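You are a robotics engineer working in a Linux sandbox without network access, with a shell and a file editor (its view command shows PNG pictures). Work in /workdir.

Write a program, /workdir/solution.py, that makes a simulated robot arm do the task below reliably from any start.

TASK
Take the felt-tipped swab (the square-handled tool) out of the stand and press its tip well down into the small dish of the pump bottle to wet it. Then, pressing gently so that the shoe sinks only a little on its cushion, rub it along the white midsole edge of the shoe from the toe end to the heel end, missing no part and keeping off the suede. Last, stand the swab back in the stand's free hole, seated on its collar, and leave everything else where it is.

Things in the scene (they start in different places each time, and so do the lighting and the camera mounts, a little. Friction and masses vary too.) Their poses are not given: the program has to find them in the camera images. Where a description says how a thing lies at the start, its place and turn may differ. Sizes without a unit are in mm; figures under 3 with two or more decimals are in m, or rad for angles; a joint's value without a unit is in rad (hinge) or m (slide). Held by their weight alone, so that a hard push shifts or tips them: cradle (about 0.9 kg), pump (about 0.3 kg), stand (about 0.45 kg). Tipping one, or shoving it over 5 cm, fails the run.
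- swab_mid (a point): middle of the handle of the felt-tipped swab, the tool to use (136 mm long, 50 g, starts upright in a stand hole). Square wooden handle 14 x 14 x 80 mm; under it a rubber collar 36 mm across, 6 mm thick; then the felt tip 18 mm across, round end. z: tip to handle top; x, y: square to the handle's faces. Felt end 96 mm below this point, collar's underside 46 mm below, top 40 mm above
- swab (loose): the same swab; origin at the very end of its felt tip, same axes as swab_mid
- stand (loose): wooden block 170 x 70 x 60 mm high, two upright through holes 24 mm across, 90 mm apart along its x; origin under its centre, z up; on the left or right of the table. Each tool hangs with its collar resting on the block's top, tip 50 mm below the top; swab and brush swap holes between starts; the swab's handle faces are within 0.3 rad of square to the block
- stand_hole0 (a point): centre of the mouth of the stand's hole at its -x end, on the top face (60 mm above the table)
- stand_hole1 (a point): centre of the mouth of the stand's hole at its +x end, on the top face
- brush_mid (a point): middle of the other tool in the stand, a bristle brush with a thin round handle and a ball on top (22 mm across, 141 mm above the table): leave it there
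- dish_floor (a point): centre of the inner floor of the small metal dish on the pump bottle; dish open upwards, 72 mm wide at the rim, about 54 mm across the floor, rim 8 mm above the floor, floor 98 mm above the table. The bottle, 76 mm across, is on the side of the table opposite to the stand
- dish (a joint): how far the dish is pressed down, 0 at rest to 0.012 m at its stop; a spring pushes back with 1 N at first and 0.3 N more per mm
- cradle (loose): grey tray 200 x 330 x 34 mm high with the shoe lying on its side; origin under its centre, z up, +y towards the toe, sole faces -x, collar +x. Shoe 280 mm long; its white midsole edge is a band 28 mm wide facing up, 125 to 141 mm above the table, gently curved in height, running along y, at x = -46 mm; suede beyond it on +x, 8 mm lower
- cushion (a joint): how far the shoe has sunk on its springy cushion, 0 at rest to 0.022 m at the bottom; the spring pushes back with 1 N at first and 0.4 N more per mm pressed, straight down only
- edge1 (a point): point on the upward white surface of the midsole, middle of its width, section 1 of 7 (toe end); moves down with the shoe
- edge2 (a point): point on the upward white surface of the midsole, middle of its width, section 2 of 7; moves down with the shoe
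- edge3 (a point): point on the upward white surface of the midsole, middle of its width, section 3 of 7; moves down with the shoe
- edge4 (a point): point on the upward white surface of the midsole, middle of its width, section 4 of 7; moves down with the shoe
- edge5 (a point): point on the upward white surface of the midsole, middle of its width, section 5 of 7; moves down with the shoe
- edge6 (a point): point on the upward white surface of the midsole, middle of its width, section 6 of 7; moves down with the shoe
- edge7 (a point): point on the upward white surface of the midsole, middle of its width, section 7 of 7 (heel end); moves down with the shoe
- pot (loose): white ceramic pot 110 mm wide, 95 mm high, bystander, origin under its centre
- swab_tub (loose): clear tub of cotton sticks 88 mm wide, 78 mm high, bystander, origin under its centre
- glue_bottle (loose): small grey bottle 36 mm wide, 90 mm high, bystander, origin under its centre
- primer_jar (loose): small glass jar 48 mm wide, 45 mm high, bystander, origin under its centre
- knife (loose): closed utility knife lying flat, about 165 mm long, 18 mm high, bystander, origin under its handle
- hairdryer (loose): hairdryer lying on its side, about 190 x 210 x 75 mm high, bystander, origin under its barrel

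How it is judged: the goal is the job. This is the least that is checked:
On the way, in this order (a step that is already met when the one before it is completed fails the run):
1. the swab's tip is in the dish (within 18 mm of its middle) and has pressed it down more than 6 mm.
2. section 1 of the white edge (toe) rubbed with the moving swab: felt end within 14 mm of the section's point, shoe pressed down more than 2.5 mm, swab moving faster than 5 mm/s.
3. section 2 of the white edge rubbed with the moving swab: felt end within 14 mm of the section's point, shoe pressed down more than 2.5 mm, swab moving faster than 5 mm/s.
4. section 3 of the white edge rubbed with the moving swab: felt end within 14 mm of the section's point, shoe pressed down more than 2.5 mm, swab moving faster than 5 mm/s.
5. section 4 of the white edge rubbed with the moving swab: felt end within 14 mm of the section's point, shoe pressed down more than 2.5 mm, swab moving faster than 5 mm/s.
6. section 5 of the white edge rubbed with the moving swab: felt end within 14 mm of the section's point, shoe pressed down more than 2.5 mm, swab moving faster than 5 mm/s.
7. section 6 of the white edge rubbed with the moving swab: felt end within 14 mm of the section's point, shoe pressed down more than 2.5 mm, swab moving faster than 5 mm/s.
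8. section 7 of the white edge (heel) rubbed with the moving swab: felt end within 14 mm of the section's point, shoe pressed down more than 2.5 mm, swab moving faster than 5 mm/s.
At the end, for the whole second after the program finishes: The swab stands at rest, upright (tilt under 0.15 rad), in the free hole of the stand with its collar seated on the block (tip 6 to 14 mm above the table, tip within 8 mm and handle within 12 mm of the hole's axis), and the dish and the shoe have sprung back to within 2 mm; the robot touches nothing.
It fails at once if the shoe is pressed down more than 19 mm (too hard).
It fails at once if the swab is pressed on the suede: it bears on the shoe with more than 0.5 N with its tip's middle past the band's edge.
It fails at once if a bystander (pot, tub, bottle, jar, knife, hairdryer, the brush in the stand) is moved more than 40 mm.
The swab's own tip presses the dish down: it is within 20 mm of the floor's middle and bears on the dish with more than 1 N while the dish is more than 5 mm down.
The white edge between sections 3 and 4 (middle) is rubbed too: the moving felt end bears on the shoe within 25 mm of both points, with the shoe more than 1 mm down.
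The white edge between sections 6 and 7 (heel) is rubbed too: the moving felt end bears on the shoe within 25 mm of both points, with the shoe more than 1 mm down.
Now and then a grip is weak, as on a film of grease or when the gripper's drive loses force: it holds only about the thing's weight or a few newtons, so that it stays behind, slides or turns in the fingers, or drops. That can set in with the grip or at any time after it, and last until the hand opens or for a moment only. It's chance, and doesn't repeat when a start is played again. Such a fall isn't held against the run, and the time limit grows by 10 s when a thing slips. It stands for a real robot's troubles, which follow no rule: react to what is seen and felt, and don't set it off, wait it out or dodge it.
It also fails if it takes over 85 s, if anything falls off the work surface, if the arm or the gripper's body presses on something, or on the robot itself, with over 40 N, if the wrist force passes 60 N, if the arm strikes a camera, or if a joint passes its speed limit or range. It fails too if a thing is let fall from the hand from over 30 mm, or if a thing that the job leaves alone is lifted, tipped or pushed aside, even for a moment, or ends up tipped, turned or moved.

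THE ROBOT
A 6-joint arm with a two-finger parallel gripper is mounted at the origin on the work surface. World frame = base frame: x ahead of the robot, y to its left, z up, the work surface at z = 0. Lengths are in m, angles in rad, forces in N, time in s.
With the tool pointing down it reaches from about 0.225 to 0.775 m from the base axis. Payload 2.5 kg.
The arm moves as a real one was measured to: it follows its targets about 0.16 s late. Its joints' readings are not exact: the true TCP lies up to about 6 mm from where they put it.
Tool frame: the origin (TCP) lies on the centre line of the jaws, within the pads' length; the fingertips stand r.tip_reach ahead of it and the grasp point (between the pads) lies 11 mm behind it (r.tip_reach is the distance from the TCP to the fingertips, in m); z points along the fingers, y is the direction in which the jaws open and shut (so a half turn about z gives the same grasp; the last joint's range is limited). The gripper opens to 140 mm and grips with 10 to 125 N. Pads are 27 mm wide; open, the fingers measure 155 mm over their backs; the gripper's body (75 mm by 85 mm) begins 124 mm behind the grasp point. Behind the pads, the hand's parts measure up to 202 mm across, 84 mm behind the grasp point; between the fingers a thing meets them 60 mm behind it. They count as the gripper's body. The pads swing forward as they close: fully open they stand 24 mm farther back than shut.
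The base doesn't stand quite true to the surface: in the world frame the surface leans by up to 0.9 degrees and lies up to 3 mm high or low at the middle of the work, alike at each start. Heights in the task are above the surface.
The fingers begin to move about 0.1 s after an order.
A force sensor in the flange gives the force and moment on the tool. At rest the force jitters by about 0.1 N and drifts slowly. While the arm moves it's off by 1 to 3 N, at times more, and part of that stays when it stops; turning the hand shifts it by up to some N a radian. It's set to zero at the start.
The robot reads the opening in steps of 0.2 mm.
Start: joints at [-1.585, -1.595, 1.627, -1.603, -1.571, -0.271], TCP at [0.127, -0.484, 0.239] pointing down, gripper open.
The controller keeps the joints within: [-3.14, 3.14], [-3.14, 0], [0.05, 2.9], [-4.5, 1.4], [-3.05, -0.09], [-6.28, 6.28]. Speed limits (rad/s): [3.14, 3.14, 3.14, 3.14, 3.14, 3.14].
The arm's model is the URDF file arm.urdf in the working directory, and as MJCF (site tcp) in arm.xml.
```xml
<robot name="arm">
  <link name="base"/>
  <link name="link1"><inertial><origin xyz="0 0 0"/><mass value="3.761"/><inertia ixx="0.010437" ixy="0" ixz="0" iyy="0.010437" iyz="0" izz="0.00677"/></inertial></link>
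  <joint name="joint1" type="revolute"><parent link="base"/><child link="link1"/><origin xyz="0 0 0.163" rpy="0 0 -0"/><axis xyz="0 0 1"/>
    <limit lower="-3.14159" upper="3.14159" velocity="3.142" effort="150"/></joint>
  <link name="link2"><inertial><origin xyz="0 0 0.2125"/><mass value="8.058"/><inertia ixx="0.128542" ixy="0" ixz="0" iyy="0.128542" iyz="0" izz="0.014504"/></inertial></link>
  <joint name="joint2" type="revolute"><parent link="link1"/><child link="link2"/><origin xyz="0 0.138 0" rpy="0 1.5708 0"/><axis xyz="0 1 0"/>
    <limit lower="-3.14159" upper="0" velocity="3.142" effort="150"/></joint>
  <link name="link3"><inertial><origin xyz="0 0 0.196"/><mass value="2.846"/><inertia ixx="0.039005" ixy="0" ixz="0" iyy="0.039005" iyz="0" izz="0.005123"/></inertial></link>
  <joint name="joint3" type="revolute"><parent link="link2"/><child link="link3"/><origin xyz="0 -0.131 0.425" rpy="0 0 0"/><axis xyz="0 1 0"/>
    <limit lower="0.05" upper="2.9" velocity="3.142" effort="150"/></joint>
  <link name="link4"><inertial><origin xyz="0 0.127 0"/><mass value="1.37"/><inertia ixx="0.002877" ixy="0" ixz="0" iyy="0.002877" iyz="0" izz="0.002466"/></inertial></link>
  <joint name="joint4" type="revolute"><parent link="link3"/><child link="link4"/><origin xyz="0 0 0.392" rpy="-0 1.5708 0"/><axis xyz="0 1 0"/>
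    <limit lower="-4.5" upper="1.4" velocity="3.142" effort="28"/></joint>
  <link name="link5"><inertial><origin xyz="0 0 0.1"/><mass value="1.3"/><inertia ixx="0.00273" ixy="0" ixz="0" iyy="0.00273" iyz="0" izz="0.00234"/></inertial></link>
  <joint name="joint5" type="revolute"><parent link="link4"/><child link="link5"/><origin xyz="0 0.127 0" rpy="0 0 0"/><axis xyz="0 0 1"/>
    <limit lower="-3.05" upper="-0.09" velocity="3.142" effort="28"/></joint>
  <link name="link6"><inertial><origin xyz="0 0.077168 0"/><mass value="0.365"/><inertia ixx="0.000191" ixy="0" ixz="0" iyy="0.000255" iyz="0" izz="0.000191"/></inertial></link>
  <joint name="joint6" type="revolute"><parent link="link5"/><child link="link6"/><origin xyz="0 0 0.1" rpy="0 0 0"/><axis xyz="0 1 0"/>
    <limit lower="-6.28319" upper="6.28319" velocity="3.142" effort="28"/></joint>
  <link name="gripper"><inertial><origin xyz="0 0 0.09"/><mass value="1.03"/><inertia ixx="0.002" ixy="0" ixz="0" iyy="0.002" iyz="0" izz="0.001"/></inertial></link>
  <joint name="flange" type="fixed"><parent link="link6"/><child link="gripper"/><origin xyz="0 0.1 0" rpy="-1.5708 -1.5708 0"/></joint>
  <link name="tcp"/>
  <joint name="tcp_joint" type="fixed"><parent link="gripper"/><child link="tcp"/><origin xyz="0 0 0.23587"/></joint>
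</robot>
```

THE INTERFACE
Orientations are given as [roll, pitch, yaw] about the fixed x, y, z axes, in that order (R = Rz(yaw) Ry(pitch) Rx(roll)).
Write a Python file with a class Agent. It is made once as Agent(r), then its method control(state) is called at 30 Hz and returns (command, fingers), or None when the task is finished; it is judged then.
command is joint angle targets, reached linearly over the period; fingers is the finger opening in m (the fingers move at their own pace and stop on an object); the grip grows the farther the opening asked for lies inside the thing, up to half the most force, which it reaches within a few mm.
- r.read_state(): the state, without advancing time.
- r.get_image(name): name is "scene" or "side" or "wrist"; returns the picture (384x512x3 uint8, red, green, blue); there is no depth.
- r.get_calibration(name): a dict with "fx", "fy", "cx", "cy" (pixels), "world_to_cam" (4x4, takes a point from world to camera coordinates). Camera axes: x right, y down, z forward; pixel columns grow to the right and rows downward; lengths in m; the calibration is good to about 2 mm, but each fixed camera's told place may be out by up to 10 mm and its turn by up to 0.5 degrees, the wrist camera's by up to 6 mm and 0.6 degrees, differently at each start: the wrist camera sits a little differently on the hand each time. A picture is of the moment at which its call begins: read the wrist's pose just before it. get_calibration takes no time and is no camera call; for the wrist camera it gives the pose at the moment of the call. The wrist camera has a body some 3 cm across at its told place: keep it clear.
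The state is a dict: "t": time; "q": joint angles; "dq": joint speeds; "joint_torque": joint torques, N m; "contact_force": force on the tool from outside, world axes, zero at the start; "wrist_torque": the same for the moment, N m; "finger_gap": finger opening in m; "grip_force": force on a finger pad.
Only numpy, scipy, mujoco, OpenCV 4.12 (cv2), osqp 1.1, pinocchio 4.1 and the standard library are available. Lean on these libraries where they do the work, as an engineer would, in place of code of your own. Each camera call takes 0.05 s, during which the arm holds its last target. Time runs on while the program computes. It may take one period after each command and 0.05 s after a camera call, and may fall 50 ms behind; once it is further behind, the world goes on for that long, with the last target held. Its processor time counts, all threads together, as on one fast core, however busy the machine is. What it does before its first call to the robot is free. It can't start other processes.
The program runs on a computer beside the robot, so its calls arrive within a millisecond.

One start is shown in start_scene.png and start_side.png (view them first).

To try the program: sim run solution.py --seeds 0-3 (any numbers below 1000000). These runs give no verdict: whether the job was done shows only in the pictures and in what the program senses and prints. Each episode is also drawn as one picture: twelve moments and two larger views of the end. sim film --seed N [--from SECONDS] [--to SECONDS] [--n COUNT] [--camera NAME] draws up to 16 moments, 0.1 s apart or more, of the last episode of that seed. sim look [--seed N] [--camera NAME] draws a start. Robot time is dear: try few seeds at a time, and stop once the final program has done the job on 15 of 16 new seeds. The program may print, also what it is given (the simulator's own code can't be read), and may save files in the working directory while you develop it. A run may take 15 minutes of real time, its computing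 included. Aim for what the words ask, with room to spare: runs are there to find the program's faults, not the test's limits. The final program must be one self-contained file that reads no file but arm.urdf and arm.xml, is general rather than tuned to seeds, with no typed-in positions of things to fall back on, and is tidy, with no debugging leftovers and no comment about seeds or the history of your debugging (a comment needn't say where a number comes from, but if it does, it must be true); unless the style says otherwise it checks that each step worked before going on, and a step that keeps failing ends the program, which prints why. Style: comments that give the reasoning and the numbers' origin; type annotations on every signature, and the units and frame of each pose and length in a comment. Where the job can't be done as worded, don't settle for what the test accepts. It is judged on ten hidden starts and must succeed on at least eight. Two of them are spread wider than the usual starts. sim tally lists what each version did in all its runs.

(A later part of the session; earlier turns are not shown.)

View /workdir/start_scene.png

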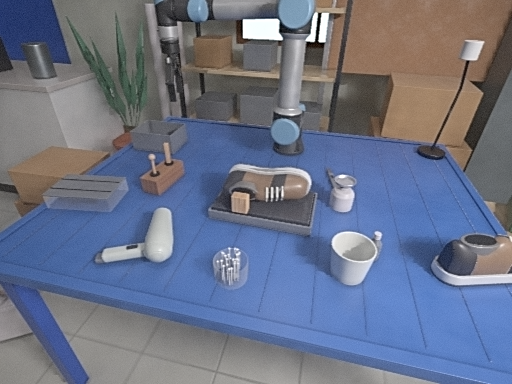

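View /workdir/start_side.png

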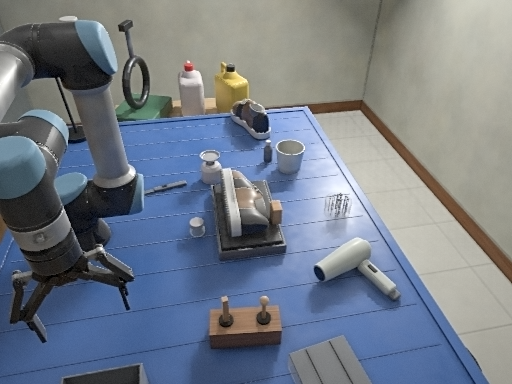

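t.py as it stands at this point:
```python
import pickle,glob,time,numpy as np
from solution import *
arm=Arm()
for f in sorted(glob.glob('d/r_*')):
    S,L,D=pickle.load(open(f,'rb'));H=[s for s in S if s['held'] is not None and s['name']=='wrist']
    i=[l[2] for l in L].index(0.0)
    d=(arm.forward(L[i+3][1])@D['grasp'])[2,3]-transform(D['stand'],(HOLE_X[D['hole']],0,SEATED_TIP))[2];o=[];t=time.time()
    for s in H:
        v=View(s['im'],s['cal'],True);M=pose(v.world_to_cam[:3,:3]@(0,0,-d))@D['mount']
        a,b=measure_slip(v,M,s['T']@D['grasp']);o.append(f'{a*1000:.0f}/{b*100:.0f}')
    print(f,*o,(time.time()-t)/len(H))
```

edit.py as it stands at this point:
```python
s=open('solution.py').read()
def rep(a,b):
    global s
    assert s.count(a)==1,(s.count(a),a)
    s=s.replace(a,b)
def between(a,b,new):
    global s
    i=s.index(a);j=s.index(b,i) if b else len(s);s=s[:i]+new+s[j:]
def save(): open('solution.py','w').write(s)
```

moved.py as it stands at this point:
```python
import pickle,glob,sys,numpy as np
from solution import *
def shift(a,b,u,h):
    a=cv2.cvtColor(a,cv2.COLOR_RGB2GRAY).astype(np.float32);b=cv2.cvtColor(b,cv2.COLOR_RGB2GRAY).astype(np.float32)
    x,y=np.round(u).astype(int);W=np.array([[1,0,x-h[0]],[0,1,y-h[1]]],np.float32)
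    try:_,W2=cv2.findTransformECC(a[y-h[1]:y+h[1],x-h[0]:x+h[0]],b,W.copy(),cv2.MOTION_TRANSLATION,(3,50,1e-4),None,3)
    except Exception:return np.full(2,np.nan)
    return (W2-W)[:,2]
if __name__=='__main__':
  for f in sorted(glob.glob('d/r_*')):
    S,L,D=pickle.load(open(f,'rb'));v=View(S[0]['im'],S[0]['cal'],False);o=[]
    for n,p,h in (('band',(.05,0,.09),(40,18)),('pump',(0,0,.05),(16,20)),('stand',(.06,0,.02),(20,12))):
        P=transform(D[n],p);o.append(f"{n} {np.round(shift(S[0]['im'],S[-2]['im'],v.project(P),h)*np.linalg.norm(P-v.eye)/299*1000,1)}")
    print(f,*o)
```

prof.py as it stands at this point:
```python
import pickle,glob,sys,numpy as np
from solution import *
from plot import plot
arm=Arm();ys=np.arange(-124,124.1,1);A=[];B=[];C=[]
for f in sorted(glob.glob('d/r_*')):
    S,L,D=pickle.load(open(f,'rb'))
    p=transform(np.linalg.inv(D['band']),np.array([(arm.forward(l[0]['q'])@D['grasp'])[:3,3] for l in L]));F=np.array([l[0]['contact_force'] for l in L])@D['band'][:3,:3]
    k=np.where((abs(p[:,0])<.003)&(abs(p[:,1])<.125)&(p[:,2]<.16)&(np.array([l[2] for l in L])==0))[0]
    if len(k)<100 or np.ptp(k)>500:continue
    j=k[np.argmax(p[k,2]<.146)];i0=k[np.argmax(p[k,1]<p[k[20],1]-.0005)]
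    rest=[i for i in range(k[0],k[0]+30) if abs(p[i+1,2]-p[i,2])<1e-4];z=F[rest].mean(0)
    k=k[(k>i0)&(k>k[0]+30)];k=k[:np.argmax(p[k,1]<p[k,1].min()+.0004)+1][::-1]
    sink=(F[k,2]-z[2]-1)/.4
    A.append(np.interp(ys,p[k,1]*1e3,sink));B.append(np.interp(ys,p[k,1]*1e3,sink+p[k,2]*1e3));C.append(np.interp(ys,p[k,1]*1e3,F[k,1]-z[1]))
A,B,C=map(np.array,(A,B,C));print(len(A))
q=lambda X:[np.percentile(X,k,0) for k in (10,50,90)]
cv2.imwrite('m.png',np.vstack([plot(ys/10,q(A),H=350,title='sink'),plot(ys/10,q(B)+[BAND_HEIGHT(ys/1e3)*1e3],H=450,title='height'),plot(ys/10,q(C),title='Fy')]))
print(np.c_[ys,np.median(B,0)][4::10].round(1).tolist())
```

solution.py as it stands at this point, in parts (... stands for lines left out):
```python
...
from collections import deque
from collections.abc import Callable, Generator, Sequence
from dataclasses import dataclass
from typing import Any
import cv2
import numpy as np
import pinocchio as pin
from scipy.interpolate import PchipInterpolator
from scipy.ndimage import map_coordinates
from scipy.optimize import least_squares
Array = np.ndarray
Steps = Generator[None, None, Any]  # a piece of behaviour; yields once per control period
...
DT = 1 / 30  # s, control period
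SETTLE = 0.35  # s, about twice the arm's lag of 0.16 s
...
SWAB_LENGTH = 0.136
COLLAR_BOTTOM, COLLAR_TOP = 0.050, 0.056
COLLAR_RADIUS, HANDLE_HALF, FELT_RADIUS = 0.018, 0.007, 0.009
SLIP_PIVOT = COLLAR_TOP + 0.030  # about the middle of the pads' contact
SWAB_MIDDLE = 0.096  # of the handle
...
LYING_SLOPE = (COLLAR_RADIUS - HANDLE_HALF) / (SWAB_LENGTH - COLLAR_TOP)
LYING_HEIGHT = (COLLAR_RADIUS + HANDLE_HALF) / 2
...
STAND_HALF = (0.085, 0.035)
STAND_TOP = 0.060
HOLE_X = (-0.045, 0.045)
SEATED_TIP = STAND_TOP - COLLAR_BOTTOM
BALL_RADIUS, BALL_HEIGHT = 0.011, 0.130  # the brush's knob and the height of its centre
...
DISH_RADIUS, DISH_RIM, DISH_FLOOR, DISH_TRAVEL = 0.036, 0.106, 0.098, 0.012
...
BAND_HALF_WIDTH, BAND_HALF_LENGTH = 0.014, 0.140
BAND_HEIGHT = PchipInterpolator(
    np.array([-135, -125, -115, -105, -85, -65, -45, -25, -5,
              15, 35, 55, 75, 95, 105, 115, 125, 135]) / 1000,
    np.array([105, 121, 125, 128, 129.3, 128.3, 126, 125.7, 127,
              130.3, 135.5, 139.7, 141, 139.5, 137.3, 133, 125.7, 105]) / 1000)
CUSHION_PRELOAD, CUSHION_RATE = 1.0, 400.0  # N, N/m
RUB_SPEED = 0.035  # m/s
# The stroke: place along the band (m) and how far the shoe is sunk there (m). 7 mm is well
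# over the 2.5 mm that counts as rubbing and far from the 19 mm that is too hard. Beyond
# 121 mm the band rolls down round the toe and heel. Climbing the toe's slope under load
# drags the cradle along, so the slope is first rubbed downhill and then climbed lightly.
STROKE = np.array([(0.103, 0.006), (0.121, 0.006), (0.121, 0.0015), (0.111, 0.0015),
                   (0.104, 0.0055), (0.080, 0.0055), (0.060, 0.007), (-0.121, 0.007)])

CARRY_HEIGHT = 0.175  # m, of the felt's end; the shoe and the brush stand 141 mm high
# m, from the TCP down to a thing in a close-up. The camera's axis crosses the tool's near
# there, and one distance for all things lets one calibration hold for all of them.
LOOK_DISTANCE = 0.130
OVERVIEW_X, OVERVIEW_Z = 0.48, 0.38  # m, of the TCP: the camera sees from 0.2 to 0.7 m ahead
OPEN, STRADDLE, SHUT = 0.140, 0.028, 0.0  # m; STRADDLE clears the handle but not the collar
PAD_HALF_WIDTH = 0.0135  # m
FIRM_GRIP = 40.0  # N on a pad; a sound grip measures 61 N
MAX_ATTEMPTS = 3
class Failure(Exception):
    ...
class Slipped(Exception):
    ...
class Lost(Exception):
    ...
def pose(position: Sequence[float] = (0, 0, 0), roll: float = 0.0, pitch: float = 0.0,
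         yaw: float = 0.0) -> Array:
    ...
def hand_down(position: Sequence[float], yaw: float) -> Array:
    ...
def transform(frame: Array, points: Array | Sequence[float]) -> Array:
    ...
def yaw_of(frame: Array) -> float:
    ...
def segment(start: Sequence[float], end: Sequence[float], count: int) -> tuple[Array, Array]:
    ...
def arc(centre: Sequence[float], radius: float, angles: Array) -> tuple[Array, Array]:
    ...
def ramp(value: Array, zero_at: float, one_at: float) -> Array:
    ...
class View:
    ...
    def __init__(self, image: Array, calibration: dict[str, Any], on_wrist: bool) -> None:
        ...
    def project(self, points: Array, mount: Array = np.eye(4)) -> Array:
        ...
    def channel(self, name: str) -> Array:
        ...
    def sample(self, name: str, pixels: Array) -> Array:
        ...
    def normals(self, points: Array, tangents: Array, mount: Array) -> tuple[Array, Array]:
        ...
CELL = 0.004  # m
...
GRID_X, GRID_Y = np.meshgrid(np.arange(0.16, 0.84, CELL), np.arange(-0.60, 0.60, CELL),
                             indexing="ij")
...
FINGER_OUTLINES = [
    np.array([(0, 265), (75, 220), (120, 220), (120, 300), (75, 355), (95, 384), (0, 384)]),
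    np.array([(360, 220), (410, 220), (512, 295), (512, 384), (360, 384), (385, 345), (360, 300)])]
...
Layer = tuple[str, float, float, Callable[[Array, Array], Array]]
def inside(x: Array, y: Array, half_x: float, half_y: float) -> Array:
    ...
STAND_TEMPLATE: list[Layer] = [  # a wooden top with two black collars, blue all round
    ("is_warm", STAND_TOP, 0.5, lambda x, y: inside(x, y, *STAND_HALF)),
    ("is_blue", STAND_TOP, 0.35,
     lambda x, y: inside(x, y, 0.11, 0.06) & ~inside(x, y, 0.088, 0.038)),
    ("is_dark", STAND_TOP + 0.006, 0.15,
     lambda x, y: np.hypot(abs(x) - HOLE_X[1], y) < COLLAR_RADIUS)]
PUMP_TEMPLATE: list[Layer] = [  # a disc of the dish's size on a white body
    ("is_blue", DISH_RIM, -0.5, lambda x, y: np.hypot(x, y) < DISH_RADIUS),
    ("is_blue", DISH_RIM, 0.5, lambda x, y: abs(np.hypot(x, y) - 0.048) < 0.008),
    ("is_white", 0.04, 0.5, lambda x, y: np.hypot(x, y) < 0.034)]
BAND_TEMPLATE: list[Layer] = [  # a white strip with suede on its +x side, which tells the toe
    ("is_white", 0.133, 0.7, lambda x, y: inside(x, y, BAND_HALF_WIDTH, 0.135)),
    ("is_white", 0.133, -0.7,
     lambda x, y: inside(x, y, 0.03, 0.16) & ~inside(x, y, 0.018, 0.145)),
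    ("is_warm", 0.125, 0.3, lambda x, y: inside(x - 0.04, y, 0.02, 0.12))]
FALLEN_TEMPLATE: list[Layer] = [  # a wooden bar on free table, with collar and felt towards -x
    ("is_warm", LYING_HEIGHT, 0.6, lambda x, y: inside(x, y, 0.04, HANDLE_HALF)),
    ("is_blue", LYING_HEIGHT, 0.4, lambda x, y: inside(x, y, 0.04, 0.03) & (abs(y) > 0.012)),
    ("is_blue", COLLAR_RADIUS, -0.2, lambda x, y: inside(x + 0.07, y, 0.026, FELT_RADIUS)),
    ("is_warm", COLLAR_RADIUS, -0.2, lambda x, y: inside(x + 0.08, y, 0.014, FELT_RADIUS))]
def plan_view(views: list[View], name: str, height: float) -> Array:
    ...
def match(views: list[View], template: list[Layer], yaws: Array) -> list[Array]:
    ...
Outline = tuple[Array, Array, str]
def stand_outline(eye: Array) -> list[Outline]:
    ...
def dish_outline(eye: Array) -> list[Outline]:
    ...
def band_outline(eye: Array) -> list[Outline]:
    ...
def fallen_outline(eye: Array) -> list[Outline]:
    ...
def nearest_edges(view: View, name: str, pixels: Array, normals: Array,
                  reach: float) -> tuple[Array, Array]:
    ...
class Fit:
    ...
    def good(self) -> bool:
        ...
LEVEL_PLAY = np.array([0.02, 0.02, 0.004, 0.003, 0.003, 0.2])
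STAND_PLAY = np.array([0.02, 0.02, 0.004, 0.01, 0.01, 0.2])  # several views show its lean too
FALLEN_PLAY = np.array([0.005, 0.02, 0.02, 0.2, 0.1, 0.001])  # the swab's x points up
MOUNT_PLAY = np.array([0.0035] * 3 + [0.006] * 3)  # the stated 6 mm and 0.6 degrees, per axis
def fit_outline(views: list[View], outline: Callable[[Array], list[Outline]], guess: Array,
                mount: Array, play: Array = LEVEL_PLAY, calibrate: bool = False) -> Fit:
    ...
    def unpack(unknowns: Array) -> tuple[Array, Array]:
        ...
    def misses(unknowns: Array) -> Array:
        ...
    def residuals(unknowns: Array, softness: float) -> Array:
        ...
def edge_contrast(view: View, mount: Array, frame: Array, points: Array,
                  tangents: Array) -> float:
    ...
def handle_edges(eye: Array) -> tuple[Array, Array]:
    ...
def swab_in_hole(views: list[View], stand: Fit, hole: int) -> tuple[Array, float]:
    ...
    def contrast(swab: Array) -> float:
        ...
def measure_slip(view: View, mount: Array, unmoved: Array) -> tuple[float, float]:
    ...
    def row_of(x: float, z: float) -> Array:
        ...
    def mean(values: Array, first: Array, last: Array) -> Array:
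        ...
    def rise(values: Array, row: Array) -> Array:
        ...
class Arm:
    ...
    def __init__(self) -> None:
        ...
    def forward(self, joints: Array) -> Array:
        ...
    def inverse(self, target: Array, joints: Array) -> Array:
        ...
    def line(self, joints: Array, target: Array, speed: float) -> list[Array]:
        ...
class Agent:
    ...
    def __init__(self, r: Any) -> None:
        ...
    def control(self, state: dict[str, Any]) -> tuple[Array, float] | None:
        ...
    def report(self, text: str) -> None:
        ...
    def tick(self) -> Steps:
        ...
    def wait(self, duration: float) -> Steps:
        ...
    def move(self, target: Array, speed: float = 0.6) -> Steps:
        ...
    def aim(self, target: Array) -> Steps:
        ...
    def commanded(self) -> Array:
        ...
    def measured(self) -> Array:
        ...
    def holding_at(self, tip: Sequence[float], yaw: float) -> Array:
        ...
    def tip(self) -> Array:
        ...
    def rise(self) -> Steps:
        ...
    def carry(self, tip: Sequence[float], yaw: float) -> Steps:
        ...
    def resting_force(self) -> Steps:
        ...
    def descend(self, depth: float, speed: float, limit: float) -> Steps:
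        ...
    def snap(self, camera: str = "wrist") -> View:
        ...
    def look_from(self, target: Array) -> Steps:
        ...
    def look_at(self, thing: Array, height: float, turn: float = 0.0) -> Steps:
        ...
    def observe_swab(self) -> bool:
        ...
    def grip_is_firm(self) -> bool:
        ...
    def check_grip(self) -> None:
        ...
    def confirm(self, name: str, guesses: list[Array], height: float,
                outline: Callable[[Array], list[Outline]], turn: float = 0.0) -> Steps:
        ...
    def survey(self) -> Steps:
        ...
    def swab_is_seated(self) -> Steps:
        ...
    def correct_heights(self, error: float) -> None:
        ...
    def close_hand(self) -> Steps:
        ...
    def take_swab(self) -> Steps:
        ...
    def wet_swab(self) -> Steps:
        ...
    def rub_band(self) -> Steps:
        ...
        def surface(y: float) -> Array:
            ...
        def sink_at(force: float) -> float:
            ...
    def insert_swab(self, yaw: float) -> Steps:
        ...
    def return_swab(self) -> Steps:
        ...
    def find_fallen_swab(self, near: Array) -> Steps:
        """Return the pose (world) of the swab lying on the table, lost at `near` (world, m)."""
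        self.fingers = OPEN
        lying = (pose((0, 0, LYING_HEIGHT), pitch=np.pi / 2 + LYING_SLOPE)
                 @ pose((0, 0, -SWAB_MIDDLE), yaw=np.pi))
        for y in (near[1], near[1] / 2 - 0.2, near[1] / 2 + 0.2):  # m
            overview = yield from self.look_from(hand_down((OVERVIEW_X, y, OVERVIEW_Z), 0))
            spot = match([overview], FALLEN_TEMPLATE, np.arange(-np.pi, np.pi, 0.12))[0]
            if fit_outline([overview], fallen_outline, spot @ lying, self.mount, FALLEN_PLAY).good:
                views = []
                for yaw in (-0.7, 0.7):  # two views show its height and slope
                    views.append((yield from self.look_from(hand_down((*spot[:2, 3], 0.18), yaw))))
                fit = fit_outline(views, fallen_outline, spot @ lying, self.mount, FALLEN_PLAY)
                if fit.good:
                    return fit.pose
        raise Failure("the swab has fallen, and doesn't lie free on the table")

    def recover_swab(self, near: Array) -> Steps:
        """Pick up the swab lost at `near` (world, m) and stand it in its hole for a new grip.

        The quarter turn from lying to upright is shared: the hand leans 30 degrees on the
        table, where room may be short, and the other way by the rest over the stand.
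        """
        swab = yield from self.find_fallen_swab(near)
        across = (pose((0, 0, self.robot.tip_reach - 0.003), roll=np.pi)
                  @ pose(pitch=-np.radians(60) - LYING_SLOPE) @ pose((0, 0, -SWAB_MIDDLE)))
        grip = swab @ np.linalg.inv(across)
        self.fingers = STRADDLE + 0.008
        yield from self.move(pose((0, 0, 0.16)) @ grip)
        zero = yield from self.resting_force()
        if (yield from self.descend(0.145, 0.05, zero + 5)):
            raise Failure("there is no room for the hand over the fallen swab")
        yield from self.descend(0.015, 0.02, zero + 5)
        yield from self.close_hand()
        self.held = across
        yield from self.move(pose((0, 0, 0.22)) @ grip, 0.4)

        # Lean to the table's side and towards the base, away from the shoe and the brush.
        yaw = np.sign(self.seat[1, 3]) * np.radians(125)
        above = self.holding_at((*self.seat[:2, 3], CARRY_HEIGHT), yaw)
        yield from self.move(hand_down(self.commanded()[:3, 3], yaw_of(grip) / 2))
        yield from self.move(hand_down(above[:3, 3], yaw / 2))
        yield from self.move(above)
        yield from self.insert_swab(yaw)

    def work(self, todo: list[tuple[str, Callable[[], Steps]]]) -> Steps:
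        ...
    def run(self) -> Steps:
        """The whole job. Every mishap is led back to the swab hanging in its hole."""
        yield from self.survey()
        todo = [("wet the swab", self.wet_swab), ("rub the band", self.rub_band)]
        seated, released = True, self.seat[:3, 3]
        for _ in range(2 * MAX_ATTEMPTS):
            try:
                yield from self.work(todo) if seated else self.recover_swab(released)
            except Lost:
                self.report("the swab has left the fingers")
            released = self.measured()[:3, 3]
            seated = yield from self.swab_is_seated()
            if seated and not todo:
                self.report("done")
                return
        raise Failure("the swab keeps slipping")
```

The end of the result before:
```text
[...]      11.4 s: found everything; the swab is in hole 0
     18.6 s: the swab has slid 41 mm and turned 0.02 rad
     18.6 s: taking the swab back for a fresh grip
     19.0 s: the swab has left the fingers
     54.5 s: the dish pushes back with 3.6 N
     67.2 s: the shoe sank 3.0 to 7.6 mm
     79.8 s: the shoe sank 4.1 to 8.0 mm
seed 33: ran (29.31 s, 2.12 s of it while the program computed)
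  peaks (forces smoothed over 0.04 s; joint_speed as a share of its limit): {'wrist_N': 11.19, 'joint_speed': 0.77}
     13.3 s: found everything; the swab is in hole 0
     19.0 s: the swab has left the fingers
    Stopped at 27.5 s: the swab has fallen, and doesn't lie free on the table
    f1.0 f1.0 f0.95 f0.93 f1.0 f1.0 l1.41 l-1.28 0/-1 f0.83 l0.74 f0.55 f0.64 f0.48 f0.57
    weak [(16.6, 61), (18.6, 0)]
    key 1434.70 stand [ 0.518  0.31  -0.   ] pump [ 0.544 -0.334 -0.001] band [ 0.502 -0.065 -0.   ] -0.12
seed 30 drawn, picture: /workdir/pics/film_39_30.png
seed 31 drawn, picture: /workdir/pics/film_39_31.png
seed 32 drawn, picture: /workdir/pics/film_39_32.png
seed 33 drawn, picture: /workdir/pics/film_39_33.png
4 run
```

```bash
cd /workdir; python -c "
import pickle,cv2,numpy as np
R=[]
for k in ('1415.83','1421.39','1434.70'):
  S,L,D=pickle.load(open(f'd/x_{k}.pkl','rb'));W=[s for s in S[10:] if s['held'] is None and s['name']=='wrist']
  I=[s['im'] for s in W[1:4]]+[S[-2]['im']];R.append(np.hstack(I))
cv2.imwrite('m.png',np.vstack(R)[...,::-1])"; sim film --seed 32 --from 18 --to 48 --n 16 --camera side
```

View /workdir/m.png

View /workdir/pics/part_4_32.png

```text
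picture: /workdir/pics/part_4_32.png
```

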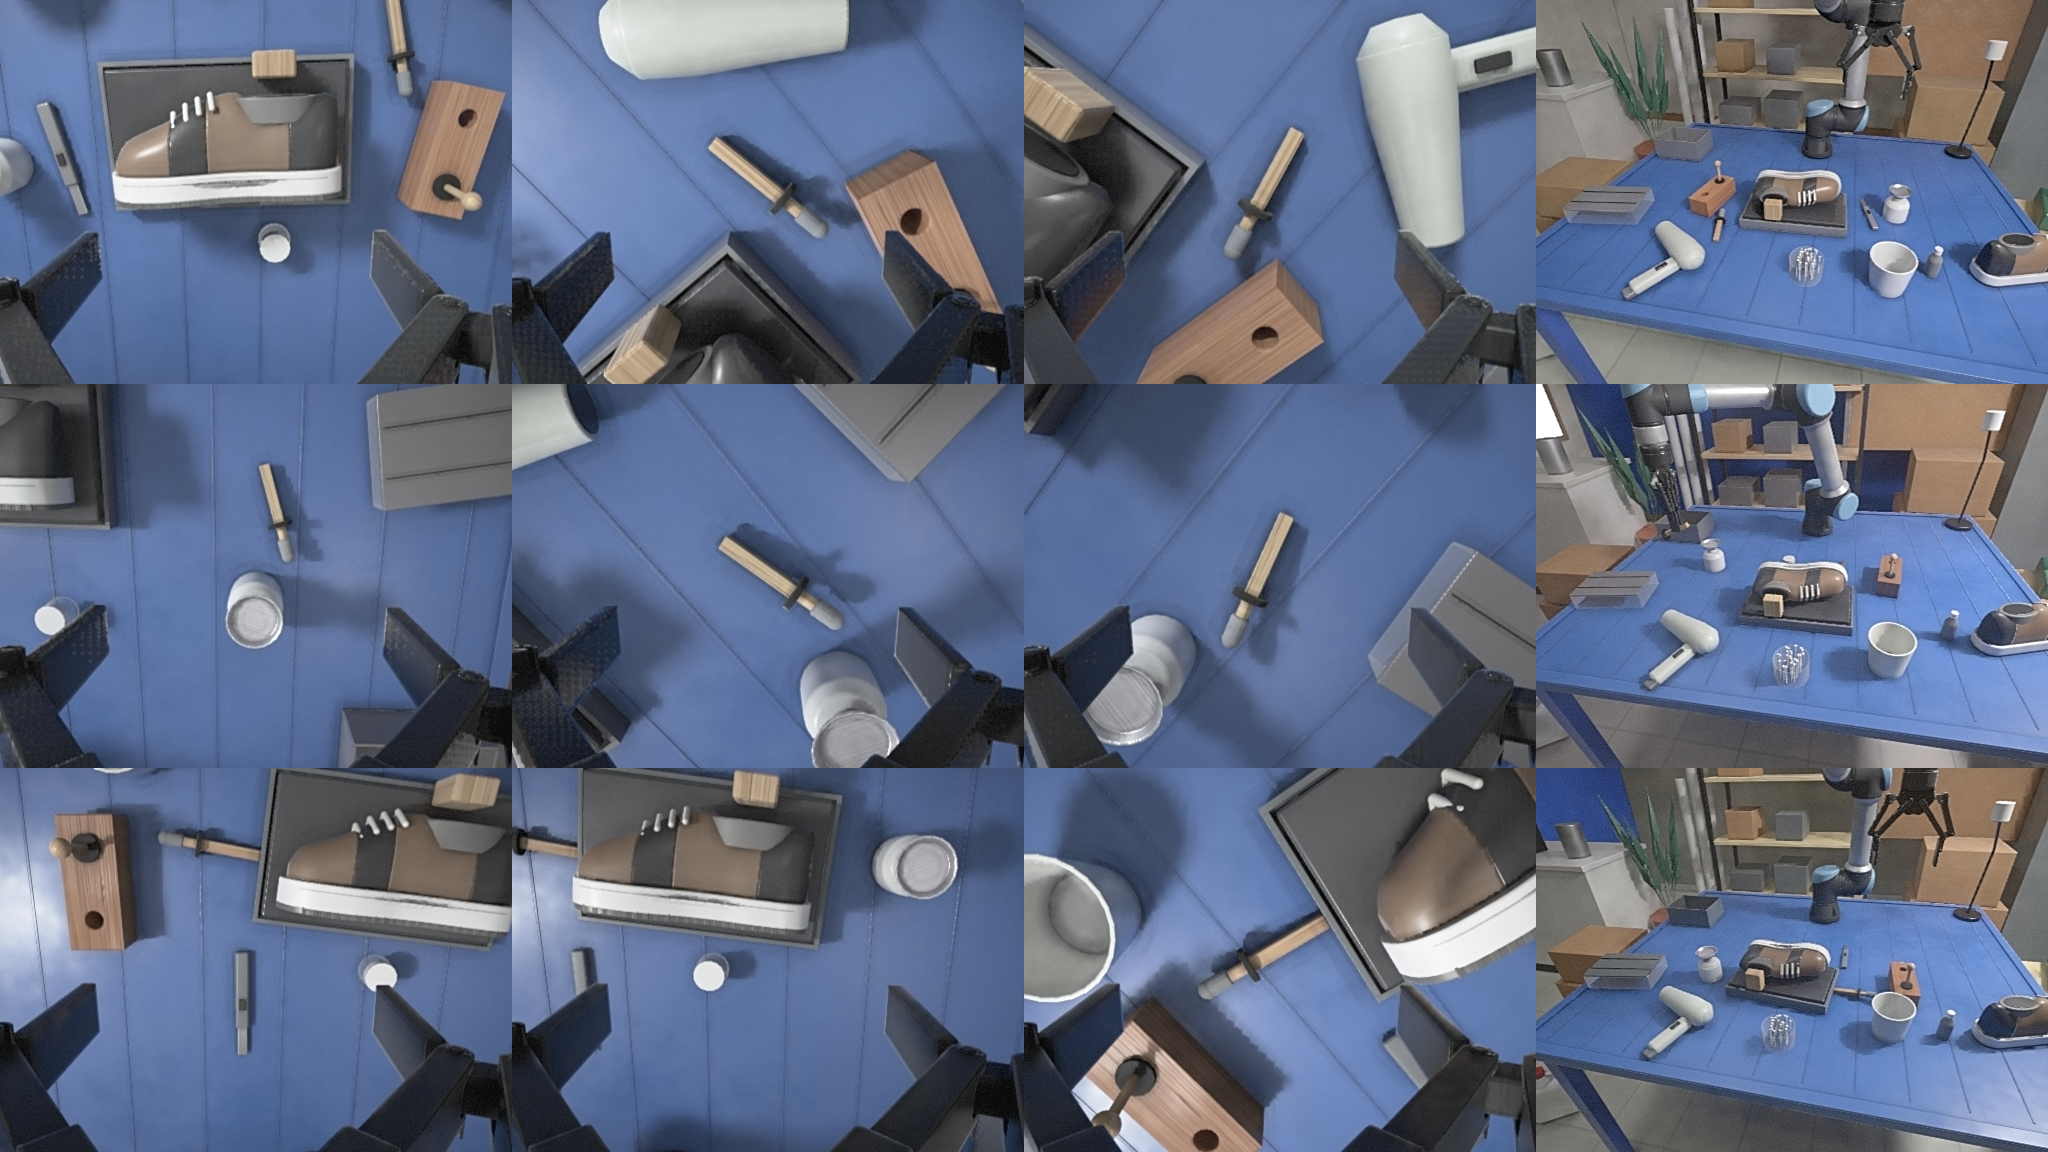

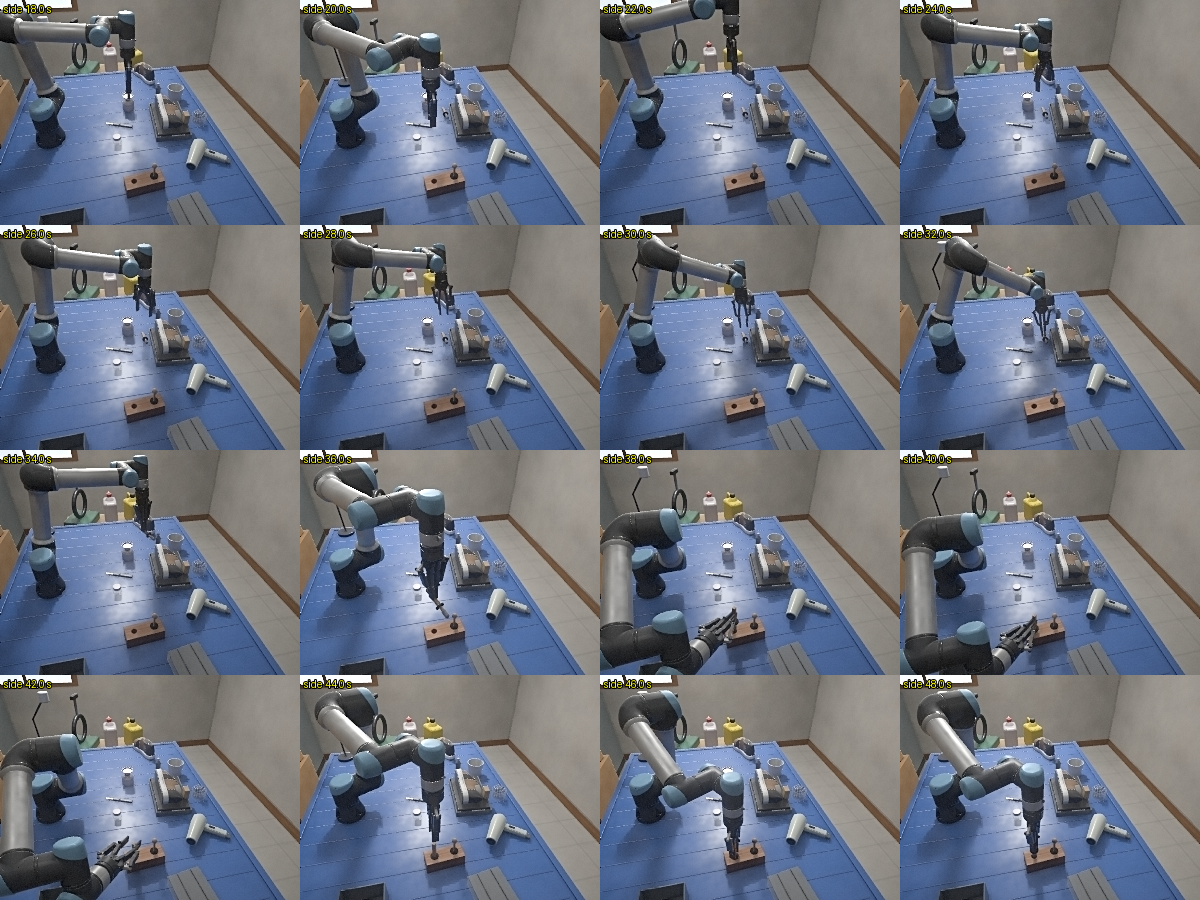

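```bash
cd /workdir; cat > t.py <<'E'
import pickle,glob,time,numpy as np
from solution import *
np.set_printoptions(precision=3,suppress=True)
lying = (pose((0, 0, LYING_HEIGHT), pitch=np.pi / 2 + LYING_SLOPE) @ pose((0, 0, -SWAB_MIDDLE), yaw=np.pi))
for k in ('1415.83','1421.39','1434.70'):
  S,L,D=pickle.load(open(f'd/x_{k}.pkl','rb'));W=[s for s in S[10:] if s['held'] is None and s['name']=='wrist'];V=[View(s['im'],s['cal'],True) for s in W]
  print(k,[s['T'][:3,3].round(2).tolist() for s in W],L[-1][1])
  for idx in [[i] for i in range(1,len(V)) if W[i]['T'][2,3]>.3]+[[i,i+1] for i in range(1,len(V)-1) if W[i]['T'][2,3]<.3>W[i+1]['T'][2,3]]:
    vs=[V[i] for i in idx];sp=match(vs,FALLEN_TEMPLATE,np.arange(-np.pi,np.pi,.12))[0];f=fit_outline(vs,fallen_outline,sp@lying,D['mount'],FALLEN_PLAY)
    print('  ',idx,sp[:2,3],round(yaw_of(sp),2),round(f.support,2),transform(f.pose,(0,0,.096)),f.pose[:3,2])
E
python t.py
```

```text
1415.83 [[0.53, -0.32, 0.2], [0.48, -0.04, 0.38], [0.63, -0.24, 0.18], [0.63, -0.24, 0.18], [0.48, -0.22, 0.38], [0.63, -0.24, 0.18], [0.63, -0.24, 0.18], [0.48, 0.18, 0.38]] [ 0.091 -1.514  1.18  -1.237 -1.571  0.091]
   [1] [ 0.632 -0.236] -2.9 0.8 [ 0.623 -0.242  0.013] [-0.97  -0.211 -0.118]
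   [4] [ 0.628 -0.236] -2.9 0.75 [ 0.624 -0.24   0.009] [-0.977 -0.141 -0.161]
   [7] [ 0.6 -0.1] -1.46 0.5 [ 0.603 -0.11   0.014] [ 0.117 -0.987 -0.115]
   [2, 3] [ 0.644 -0.232] 0.22 0.95 [ 0.645 -0.235  0.017] [ 0.974  0.193 -0.118]
   [5, 6] [ 0.644 -0.232] 0.22 0.95 [ 0.645 -0.235  0.017] [ 0.975  0.193 -0.115]
1421.39 [[0.36, 0.3, 0.2], [0.48, -0.36, 0.38], [0.53, -0.39, 0.18], [0.53, -0.39, 0.18]] [-0.828 -1.208  1.169 -1.533 -1.571 -5.678]
   [1] [ 0.532 -0.392] 0.22 1.0 [ 0.53  -0.385  0.017] [ 0.958  0.262 -0.113]
   [2, 3] [ 0.532 -0.388] 0.22 1.0 [ 0.531 -0.383  0.015] [ 0.954  0.268 -0.134]
1434.70 [[0.47, 0.31, 0.2], [0.48, 0.11, 0.38], [0.48, -0.15, 0.38], [0.58, 0.15, 0.18], [0.58, 0.15, 0.18], [0.48, 0.25, 0.38]] [ 0.239 -1.435  1.093 -1.228 -1.571  0.239]
   [1] [0.572 0.148] 1.42 0.55 [0.566 0.16  0.009] [ 0.145  0.978 -0.148]
   [2] [0.576 0.148] -1.7 0.64 [0.566 0.147 0.006] [-0.176 -0.967 -0.186]
   [5] [0.568 0.136] 1.42 0.57 [0.564 0.155 0.008] [ 0.164  0.974 -0.155]
   [3, 4] [0.568 0.14 ] 1.42 0.54 [0.568 0.158 0.026] [0.199 0.98  0.011]
```

```bash
cd /workdir; python - <<'E'
from edit import *
between('''        for y in (near[1], near[1] / 2''','''        raise Failure("the swab has fallen''','''
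        def locate(views: list[View]) -> Fit:
            """The best fit of a lying swab to the views."""
            spot = match(views, FALLEN_TEMPLATE, np.arange(-np.pi, np.pi, 0.12))[0]
            return fit_outline(views, fallen_outline, spot @ lying, self.mount, FALLEN_PLAY)

        for dx, y in ((0, near[1]), (0.07, near[1] / 2 - 0.2), (0.07, near[1] / 2 + 0.2)):  # m
            fit = locate([(yield from self.look_from(
                hand_down((OVERVIEW_X + dx, y, OVERVIEW_Z), 0)))])
            if fit.good:
                above = (*transform(fit.pose, (0, 0, SWAB_MIDDLE))[:2], 0.19)
                # Two views show its height and slope.
                fit = locate([(yield from self.look_from(hand_down(above, -0.7))),
                              (yield from self.look_from(hand_down(above, 0.7)))])
                if fit.good:
                    return fit.pose
''')
rep('''        self.fingers = STRADDLE + 0.008
''','''        self.fingers = STRADDLE + 0.008
        # Turns go by way of half the heading, so that the last joint doesn't wind up.
        halfway = hand_down((*grip[:2, 3], 0.24), yaw_of(grip) / 2)
        yield from self.move(halfway)
''')
rep('''        yield from self.move(hand_down(self.commanded()[:3, 3], yaw_of(grip) / 2))
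''','''        yield from self.move(halfway)
''')
rep('''            seated = yield from self.swab_is_seated()
''','''            at_stand = np.linalg.norm(released[:2] - self.seat[:2, 3]) < 0.1
            seated = at_stand and (yield from self.swab_is_seated())
''')
rep("(0.104, 0.0055), (0.080, 0.0055), (0.060, 0.007)","(0.104, 0.006), (0.080, 0.006), (0.060, 0.007)")
save()
E
rm d/r_*; cat solution.py devtail.py > dev.py; sim run dev.py --seeds 32,40-46 | grep -v -e printed -e drawn; python moved.py; python prof.py
```

View /workdir/m.png

```text
seed 32: ran (44.08 s, 0.86 s of it while the program computed)
  peaks (forces smoothed over 0.04 s; joint_speed as a share of its limit): {'wrist_N': 13.08, 'joint_speed': 0.73}
     11.5 s: found everything; the swab is in hole 0
     22.5 s: the dish pushes back with 3.8 N
     35.1 s: the shoe sank 4.2 to 7.3 mm
     42.6 s: done
    f0.99 f1.0 f0.96 f0.96 f0.99 f1.0 l1.3 l-1.15 0/0 0/0 0/-1 0/0 0/0 0/0 0/0 0/0 0/0 0/0 0/0 0/0 0/0 0/0 0/0 0/0 0/0 0/0 0/0 0/0 f0.98 l1.96
    weak [(15.1, 61)]
    key 1438.67 stand [ 0.443 -0.403  0.002] pump [ 0.456  0.206 -0.   ] band [0.629 0.025 0.001] -0.09
seed 40: ran (42.64 s, 0.69 s of it while the program computed)
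  peaks (forces smoothed over 0.04 s; joint_speed as a share of its limit): {'wrist_N': 13.59, 'joint_speed': 0.72}
     11.4 s: found everything; the swab is in hole 1
     21.6 s: the dish pushes back with 4.0 N
     34.2 s: the shoe sank 4.8 to 8.2 mm
     41.2 s: done
    f1.0 f1.0 f0.95 f0.97 f1.0 f1.0 l-1.62 l2.24 0/0 0/-1 0/-1 0/-1 0/-1 0/-1 0/-1 0/-1 0/-1 0/-1 0/-1 0/-1 0/-1 0/-1 0/0 0/0 0/0 0/0 0/0 0/0 f0.73 l2.56
    weak [(14.2, 61)]
    key 1434.56 stand [ 0.49  -0.324  0.003] pump [ 0.486  0.303 -0.   ] band [0.567 0.002 0.001] -0.2
seed 41: ran (44.56 s, 0.71 s of it while the program computed)
  peaks (forces smoothed over 0.04 s; joint_speed as a share of its limit): {'wrist_N': 15.13, 'joint_speed': 0.74}
     11.8 s: found everything; the swab is in hole 1
     23.1 s: the dish pushes back with 3.3 N
     36.1 s: the shoe sank 4.5 to 8.1 mm
     43.1 s: done
    f0.98 f1.0 f0.96 f0.98 f0.98 f1.0 l-1.61 l1.53 4/-1 4/-1 4/-1 4/-1 4/-1 4/-1 4/-1 4/-1 4/-1 4/-1 4/-1 4/-1 4/-1 4/-1 4/-1 4/-1 4/-1 4/-1 4/-1 4/-1 f0.86 l1.94
    weak [(15.6, 9), (15.6, 61)]
    key 1411.58 stand [ 0.456 -0.354  0.002] pump [ 0.417  0.298 -0.002] band [ 0.625 -0.1    0.002] 0.13
seed 42: ran (45.82 s, 0.8 s of it while the program computed)
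  peaks (forces smoothed over 0.04 s; joint_speed as a share of its limit): {'wrist_N': 14.28, 'joint_speed': 0.77}
     13.0 s: found everything; the swab is in hole 0
     23.4 s: the dish pushes back with 3.0 N
     36.5 s: the shoe sank 5.6 to 8.2 mm
     44.4 s: done
    f0.98 f1.0 f0.95 f0.94 f0.98 f1.0 l1.62 l-1.18 0/0 -2/1 -2/1 -2/1 -2/1 -2/1 -2/1 -2/1 -2/0 -2/0 -2/0 -2/0 -2/0 -2/1 -2/1 -2/1 -2/1 -2/1 -2/1 0/0 f0.91 l3.08
    weak [(16.3, 61)]
    key 1411.79 stand [0.503 0.381 0.   ] pump [ 0.495 -0.226 -0.001] band [0.607 0.022 0.001] 0.08
seed 43: ran (46.28 s, 0.83 s of it while the program computed)
  peaks (forces smoothed over 0.04 s; joint_speed as a share of its limit): {'wrist_N': 12.13, 'joint_speed': 0.78}
     13.4 s: found everything; the swab is in hole 1
     24.0 s: the dish pushes back with 3.6 N
     37.1 s: the shoe sank 4.4 to 7.7 mm
     44.8 s: done
    f1.0 f1.0 f0.94 f0.93 f1.0 f1.0 l-0.94 l1.54 -2/-1 -2/-1 -2/-1 -2/-1 -2/-1 -2/-1 -2/-1 -2/-1 -2/0 -2/-1 -2/-1 -2/-1 -2/-1 -2/-1 -2/-1 -2/-1 -2/-1 -2/-1 -2/-1 -2/0 f0.76 l2.35
    weak [(16.9, 61)]
    key 1430.97 stand [0.533 0.392 0.001] pump [ 0.541 -0.256 -0.001] band [ 0.559  0.06  -0.   ] 0.14
seed 44: ran (46.5 s, 0.75 s of it while the program computed)
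  peaks (forces smoothed over 0.04 s; joint_speed as a share of its limit): {'wrist_N': 13.38, 'joint_speed': 0.77}
     13.3 s: found everything; the swab is in hole 1
     24.2 s: the dish pushes back with 3.6 N
     37.2 s: the shoe sank 4.8 to 8.1 mm
     45.0 s: done
    f1.0 f1.0 f0.92 f0.91 f1.0 f1.0 l-1.58 l1.47 0/-1 2/0 0/-1 0/-1 0/-1 2/-1 0/-1 0/-1 0/-1 2/-1 0/-1 0/-1 0/-1 0/-1 0/-1 0/-1 0/-1 0/-1 2/0 2/-1 f0.86 l1.94
    weak [(17.1, 21), (17.1, 61)]
    key 1441.34 stand [0.551 0.306 0.001] pump [ 0.503 -0.316 -0.001] band [ 0.558 -0.057  0.001] 0.2
seed 45: ran (43.58 s, 0.72 s of it while the program computed)
  peaks (forces smoothed over 0.04 s; joint_speed as a share of its limit): {'wrist_N': 12.82, 'joint_speed': 0.73}
     11.7 s: found everything; the swab is in hole 1
     22.3 s: the dish pushes back with 4.3 N
     35.1 s: the shoe sank 4.4 to 7.9 mm
     42.1 s: done
    f1.0 f1.0 f0.97 f0.97 f1.0 f1.0 l-1.26 l1.79 0/0 0/0 0/0 0/0 0/0 0/0 0/0 0/0 0/0 0/0 0/0 0/0 0/0 0/0 0/0 0/0 0/0 0/0 0/0 0/0 f0.84 l2.51
    weak [(14.9, 61)]
    key 1424.98 stand [ 0.465 -0.335  0.002] pump [ 0.459  0.296 -0.   ] band [ 0.488 -0.045 -0.   ] 0.13
seed 46: ran (46.76 s, 0.84 s of it while the program computed)
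  peaks (forces smoothed over 0.04 s; joint_speed as a share of its limit): {'wrist_N': 30.42, 'joint_speed': 0.76}
     13.7 s: found everything; the swab is in hole 0
     17.5 s: the grip is weak, 15 N
     24.8 s: the dish pushes back with 3.3 N
     37.8 s: the shoe sank 3.8 to 7.6 mm
     45.3 s: done
    f0.97 f1.0 f0.93 f0.92 f0.96 f1.0 l1.9 l-1.4 -2/0 2/1 2/1 2/1 2/1 2/1 2/1 2/1 2/1 2/1 2/1 2/1 2/0 2/0 2/0 2/1 2/1 2/1 2/1 2/1 f0.92 l1.22
    weak [(17.1, 61), (17.3, 26), (17.4, 17), (17.9, 61), (21.5, 25), (21.5, 9), (21.6, 61)]
    key 1405.23 stand [ 0.402  0.234 -0.002] pump [ 0.43  -0.438 -0.001] band [ 0.54  -0.106  0.001] 0.05
8 run
d/r_1405.23.pkl band [-0.  0.] pump [0.  0.2] stand [-0.  0.]
d/r_1411.58.pkl band [-0.   0.1] pump [0.  0.2] stand [-0.   0.1]
d/r_1411.79.pkl band [0.  0.1] pump [0.1 0.4] stand [-0.2  0.1]
d/r_1424.98.pkl band [-0.   0.2] pump [-0.   0.1] stand [-0.3  0.2]
d/r_1430.97.pkl band [-0.1  0.1] pump [-0.7  0.7] stand [-0.4  0. ]
d/r_1434.56.pkl band [-0.2  0.1] pump [-0.1  0.2] stand [-0.1 -0.3]
d/r_1438.67.pkl band [ 0. -0.] pump [0.  0.1] stand [0.4 0.4]
d/r_1441.34.pkl band [-0.2 -0.1] pump [ 0.5 -0.5] stand [-0.  0.]
8
[[-120.0, 121.5], [-110.0, 120.4], [-100.0, 127.6], [-90.0, 128.8], [-80.0, 128.1], [-70.0, 128.0], [-60.0, 126.9], [-50.0, 126.6], [-40.0, 125.2], [-30.0, 125.0], [-20.0, 125.7], [-10.0, 126.1], [0.0, 127.3], [10.0, 129.2], [20.0, 131.4], [30.0, 133.5], [40.0, 135.6], [50.0, 137.4], [60.0, 139.6], [70.0, 139.5], [80.0, 139.2], [90.0, 139.0], [100.0, 138.4], [110.0, 138.0], [120.0, 138.0]]
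```

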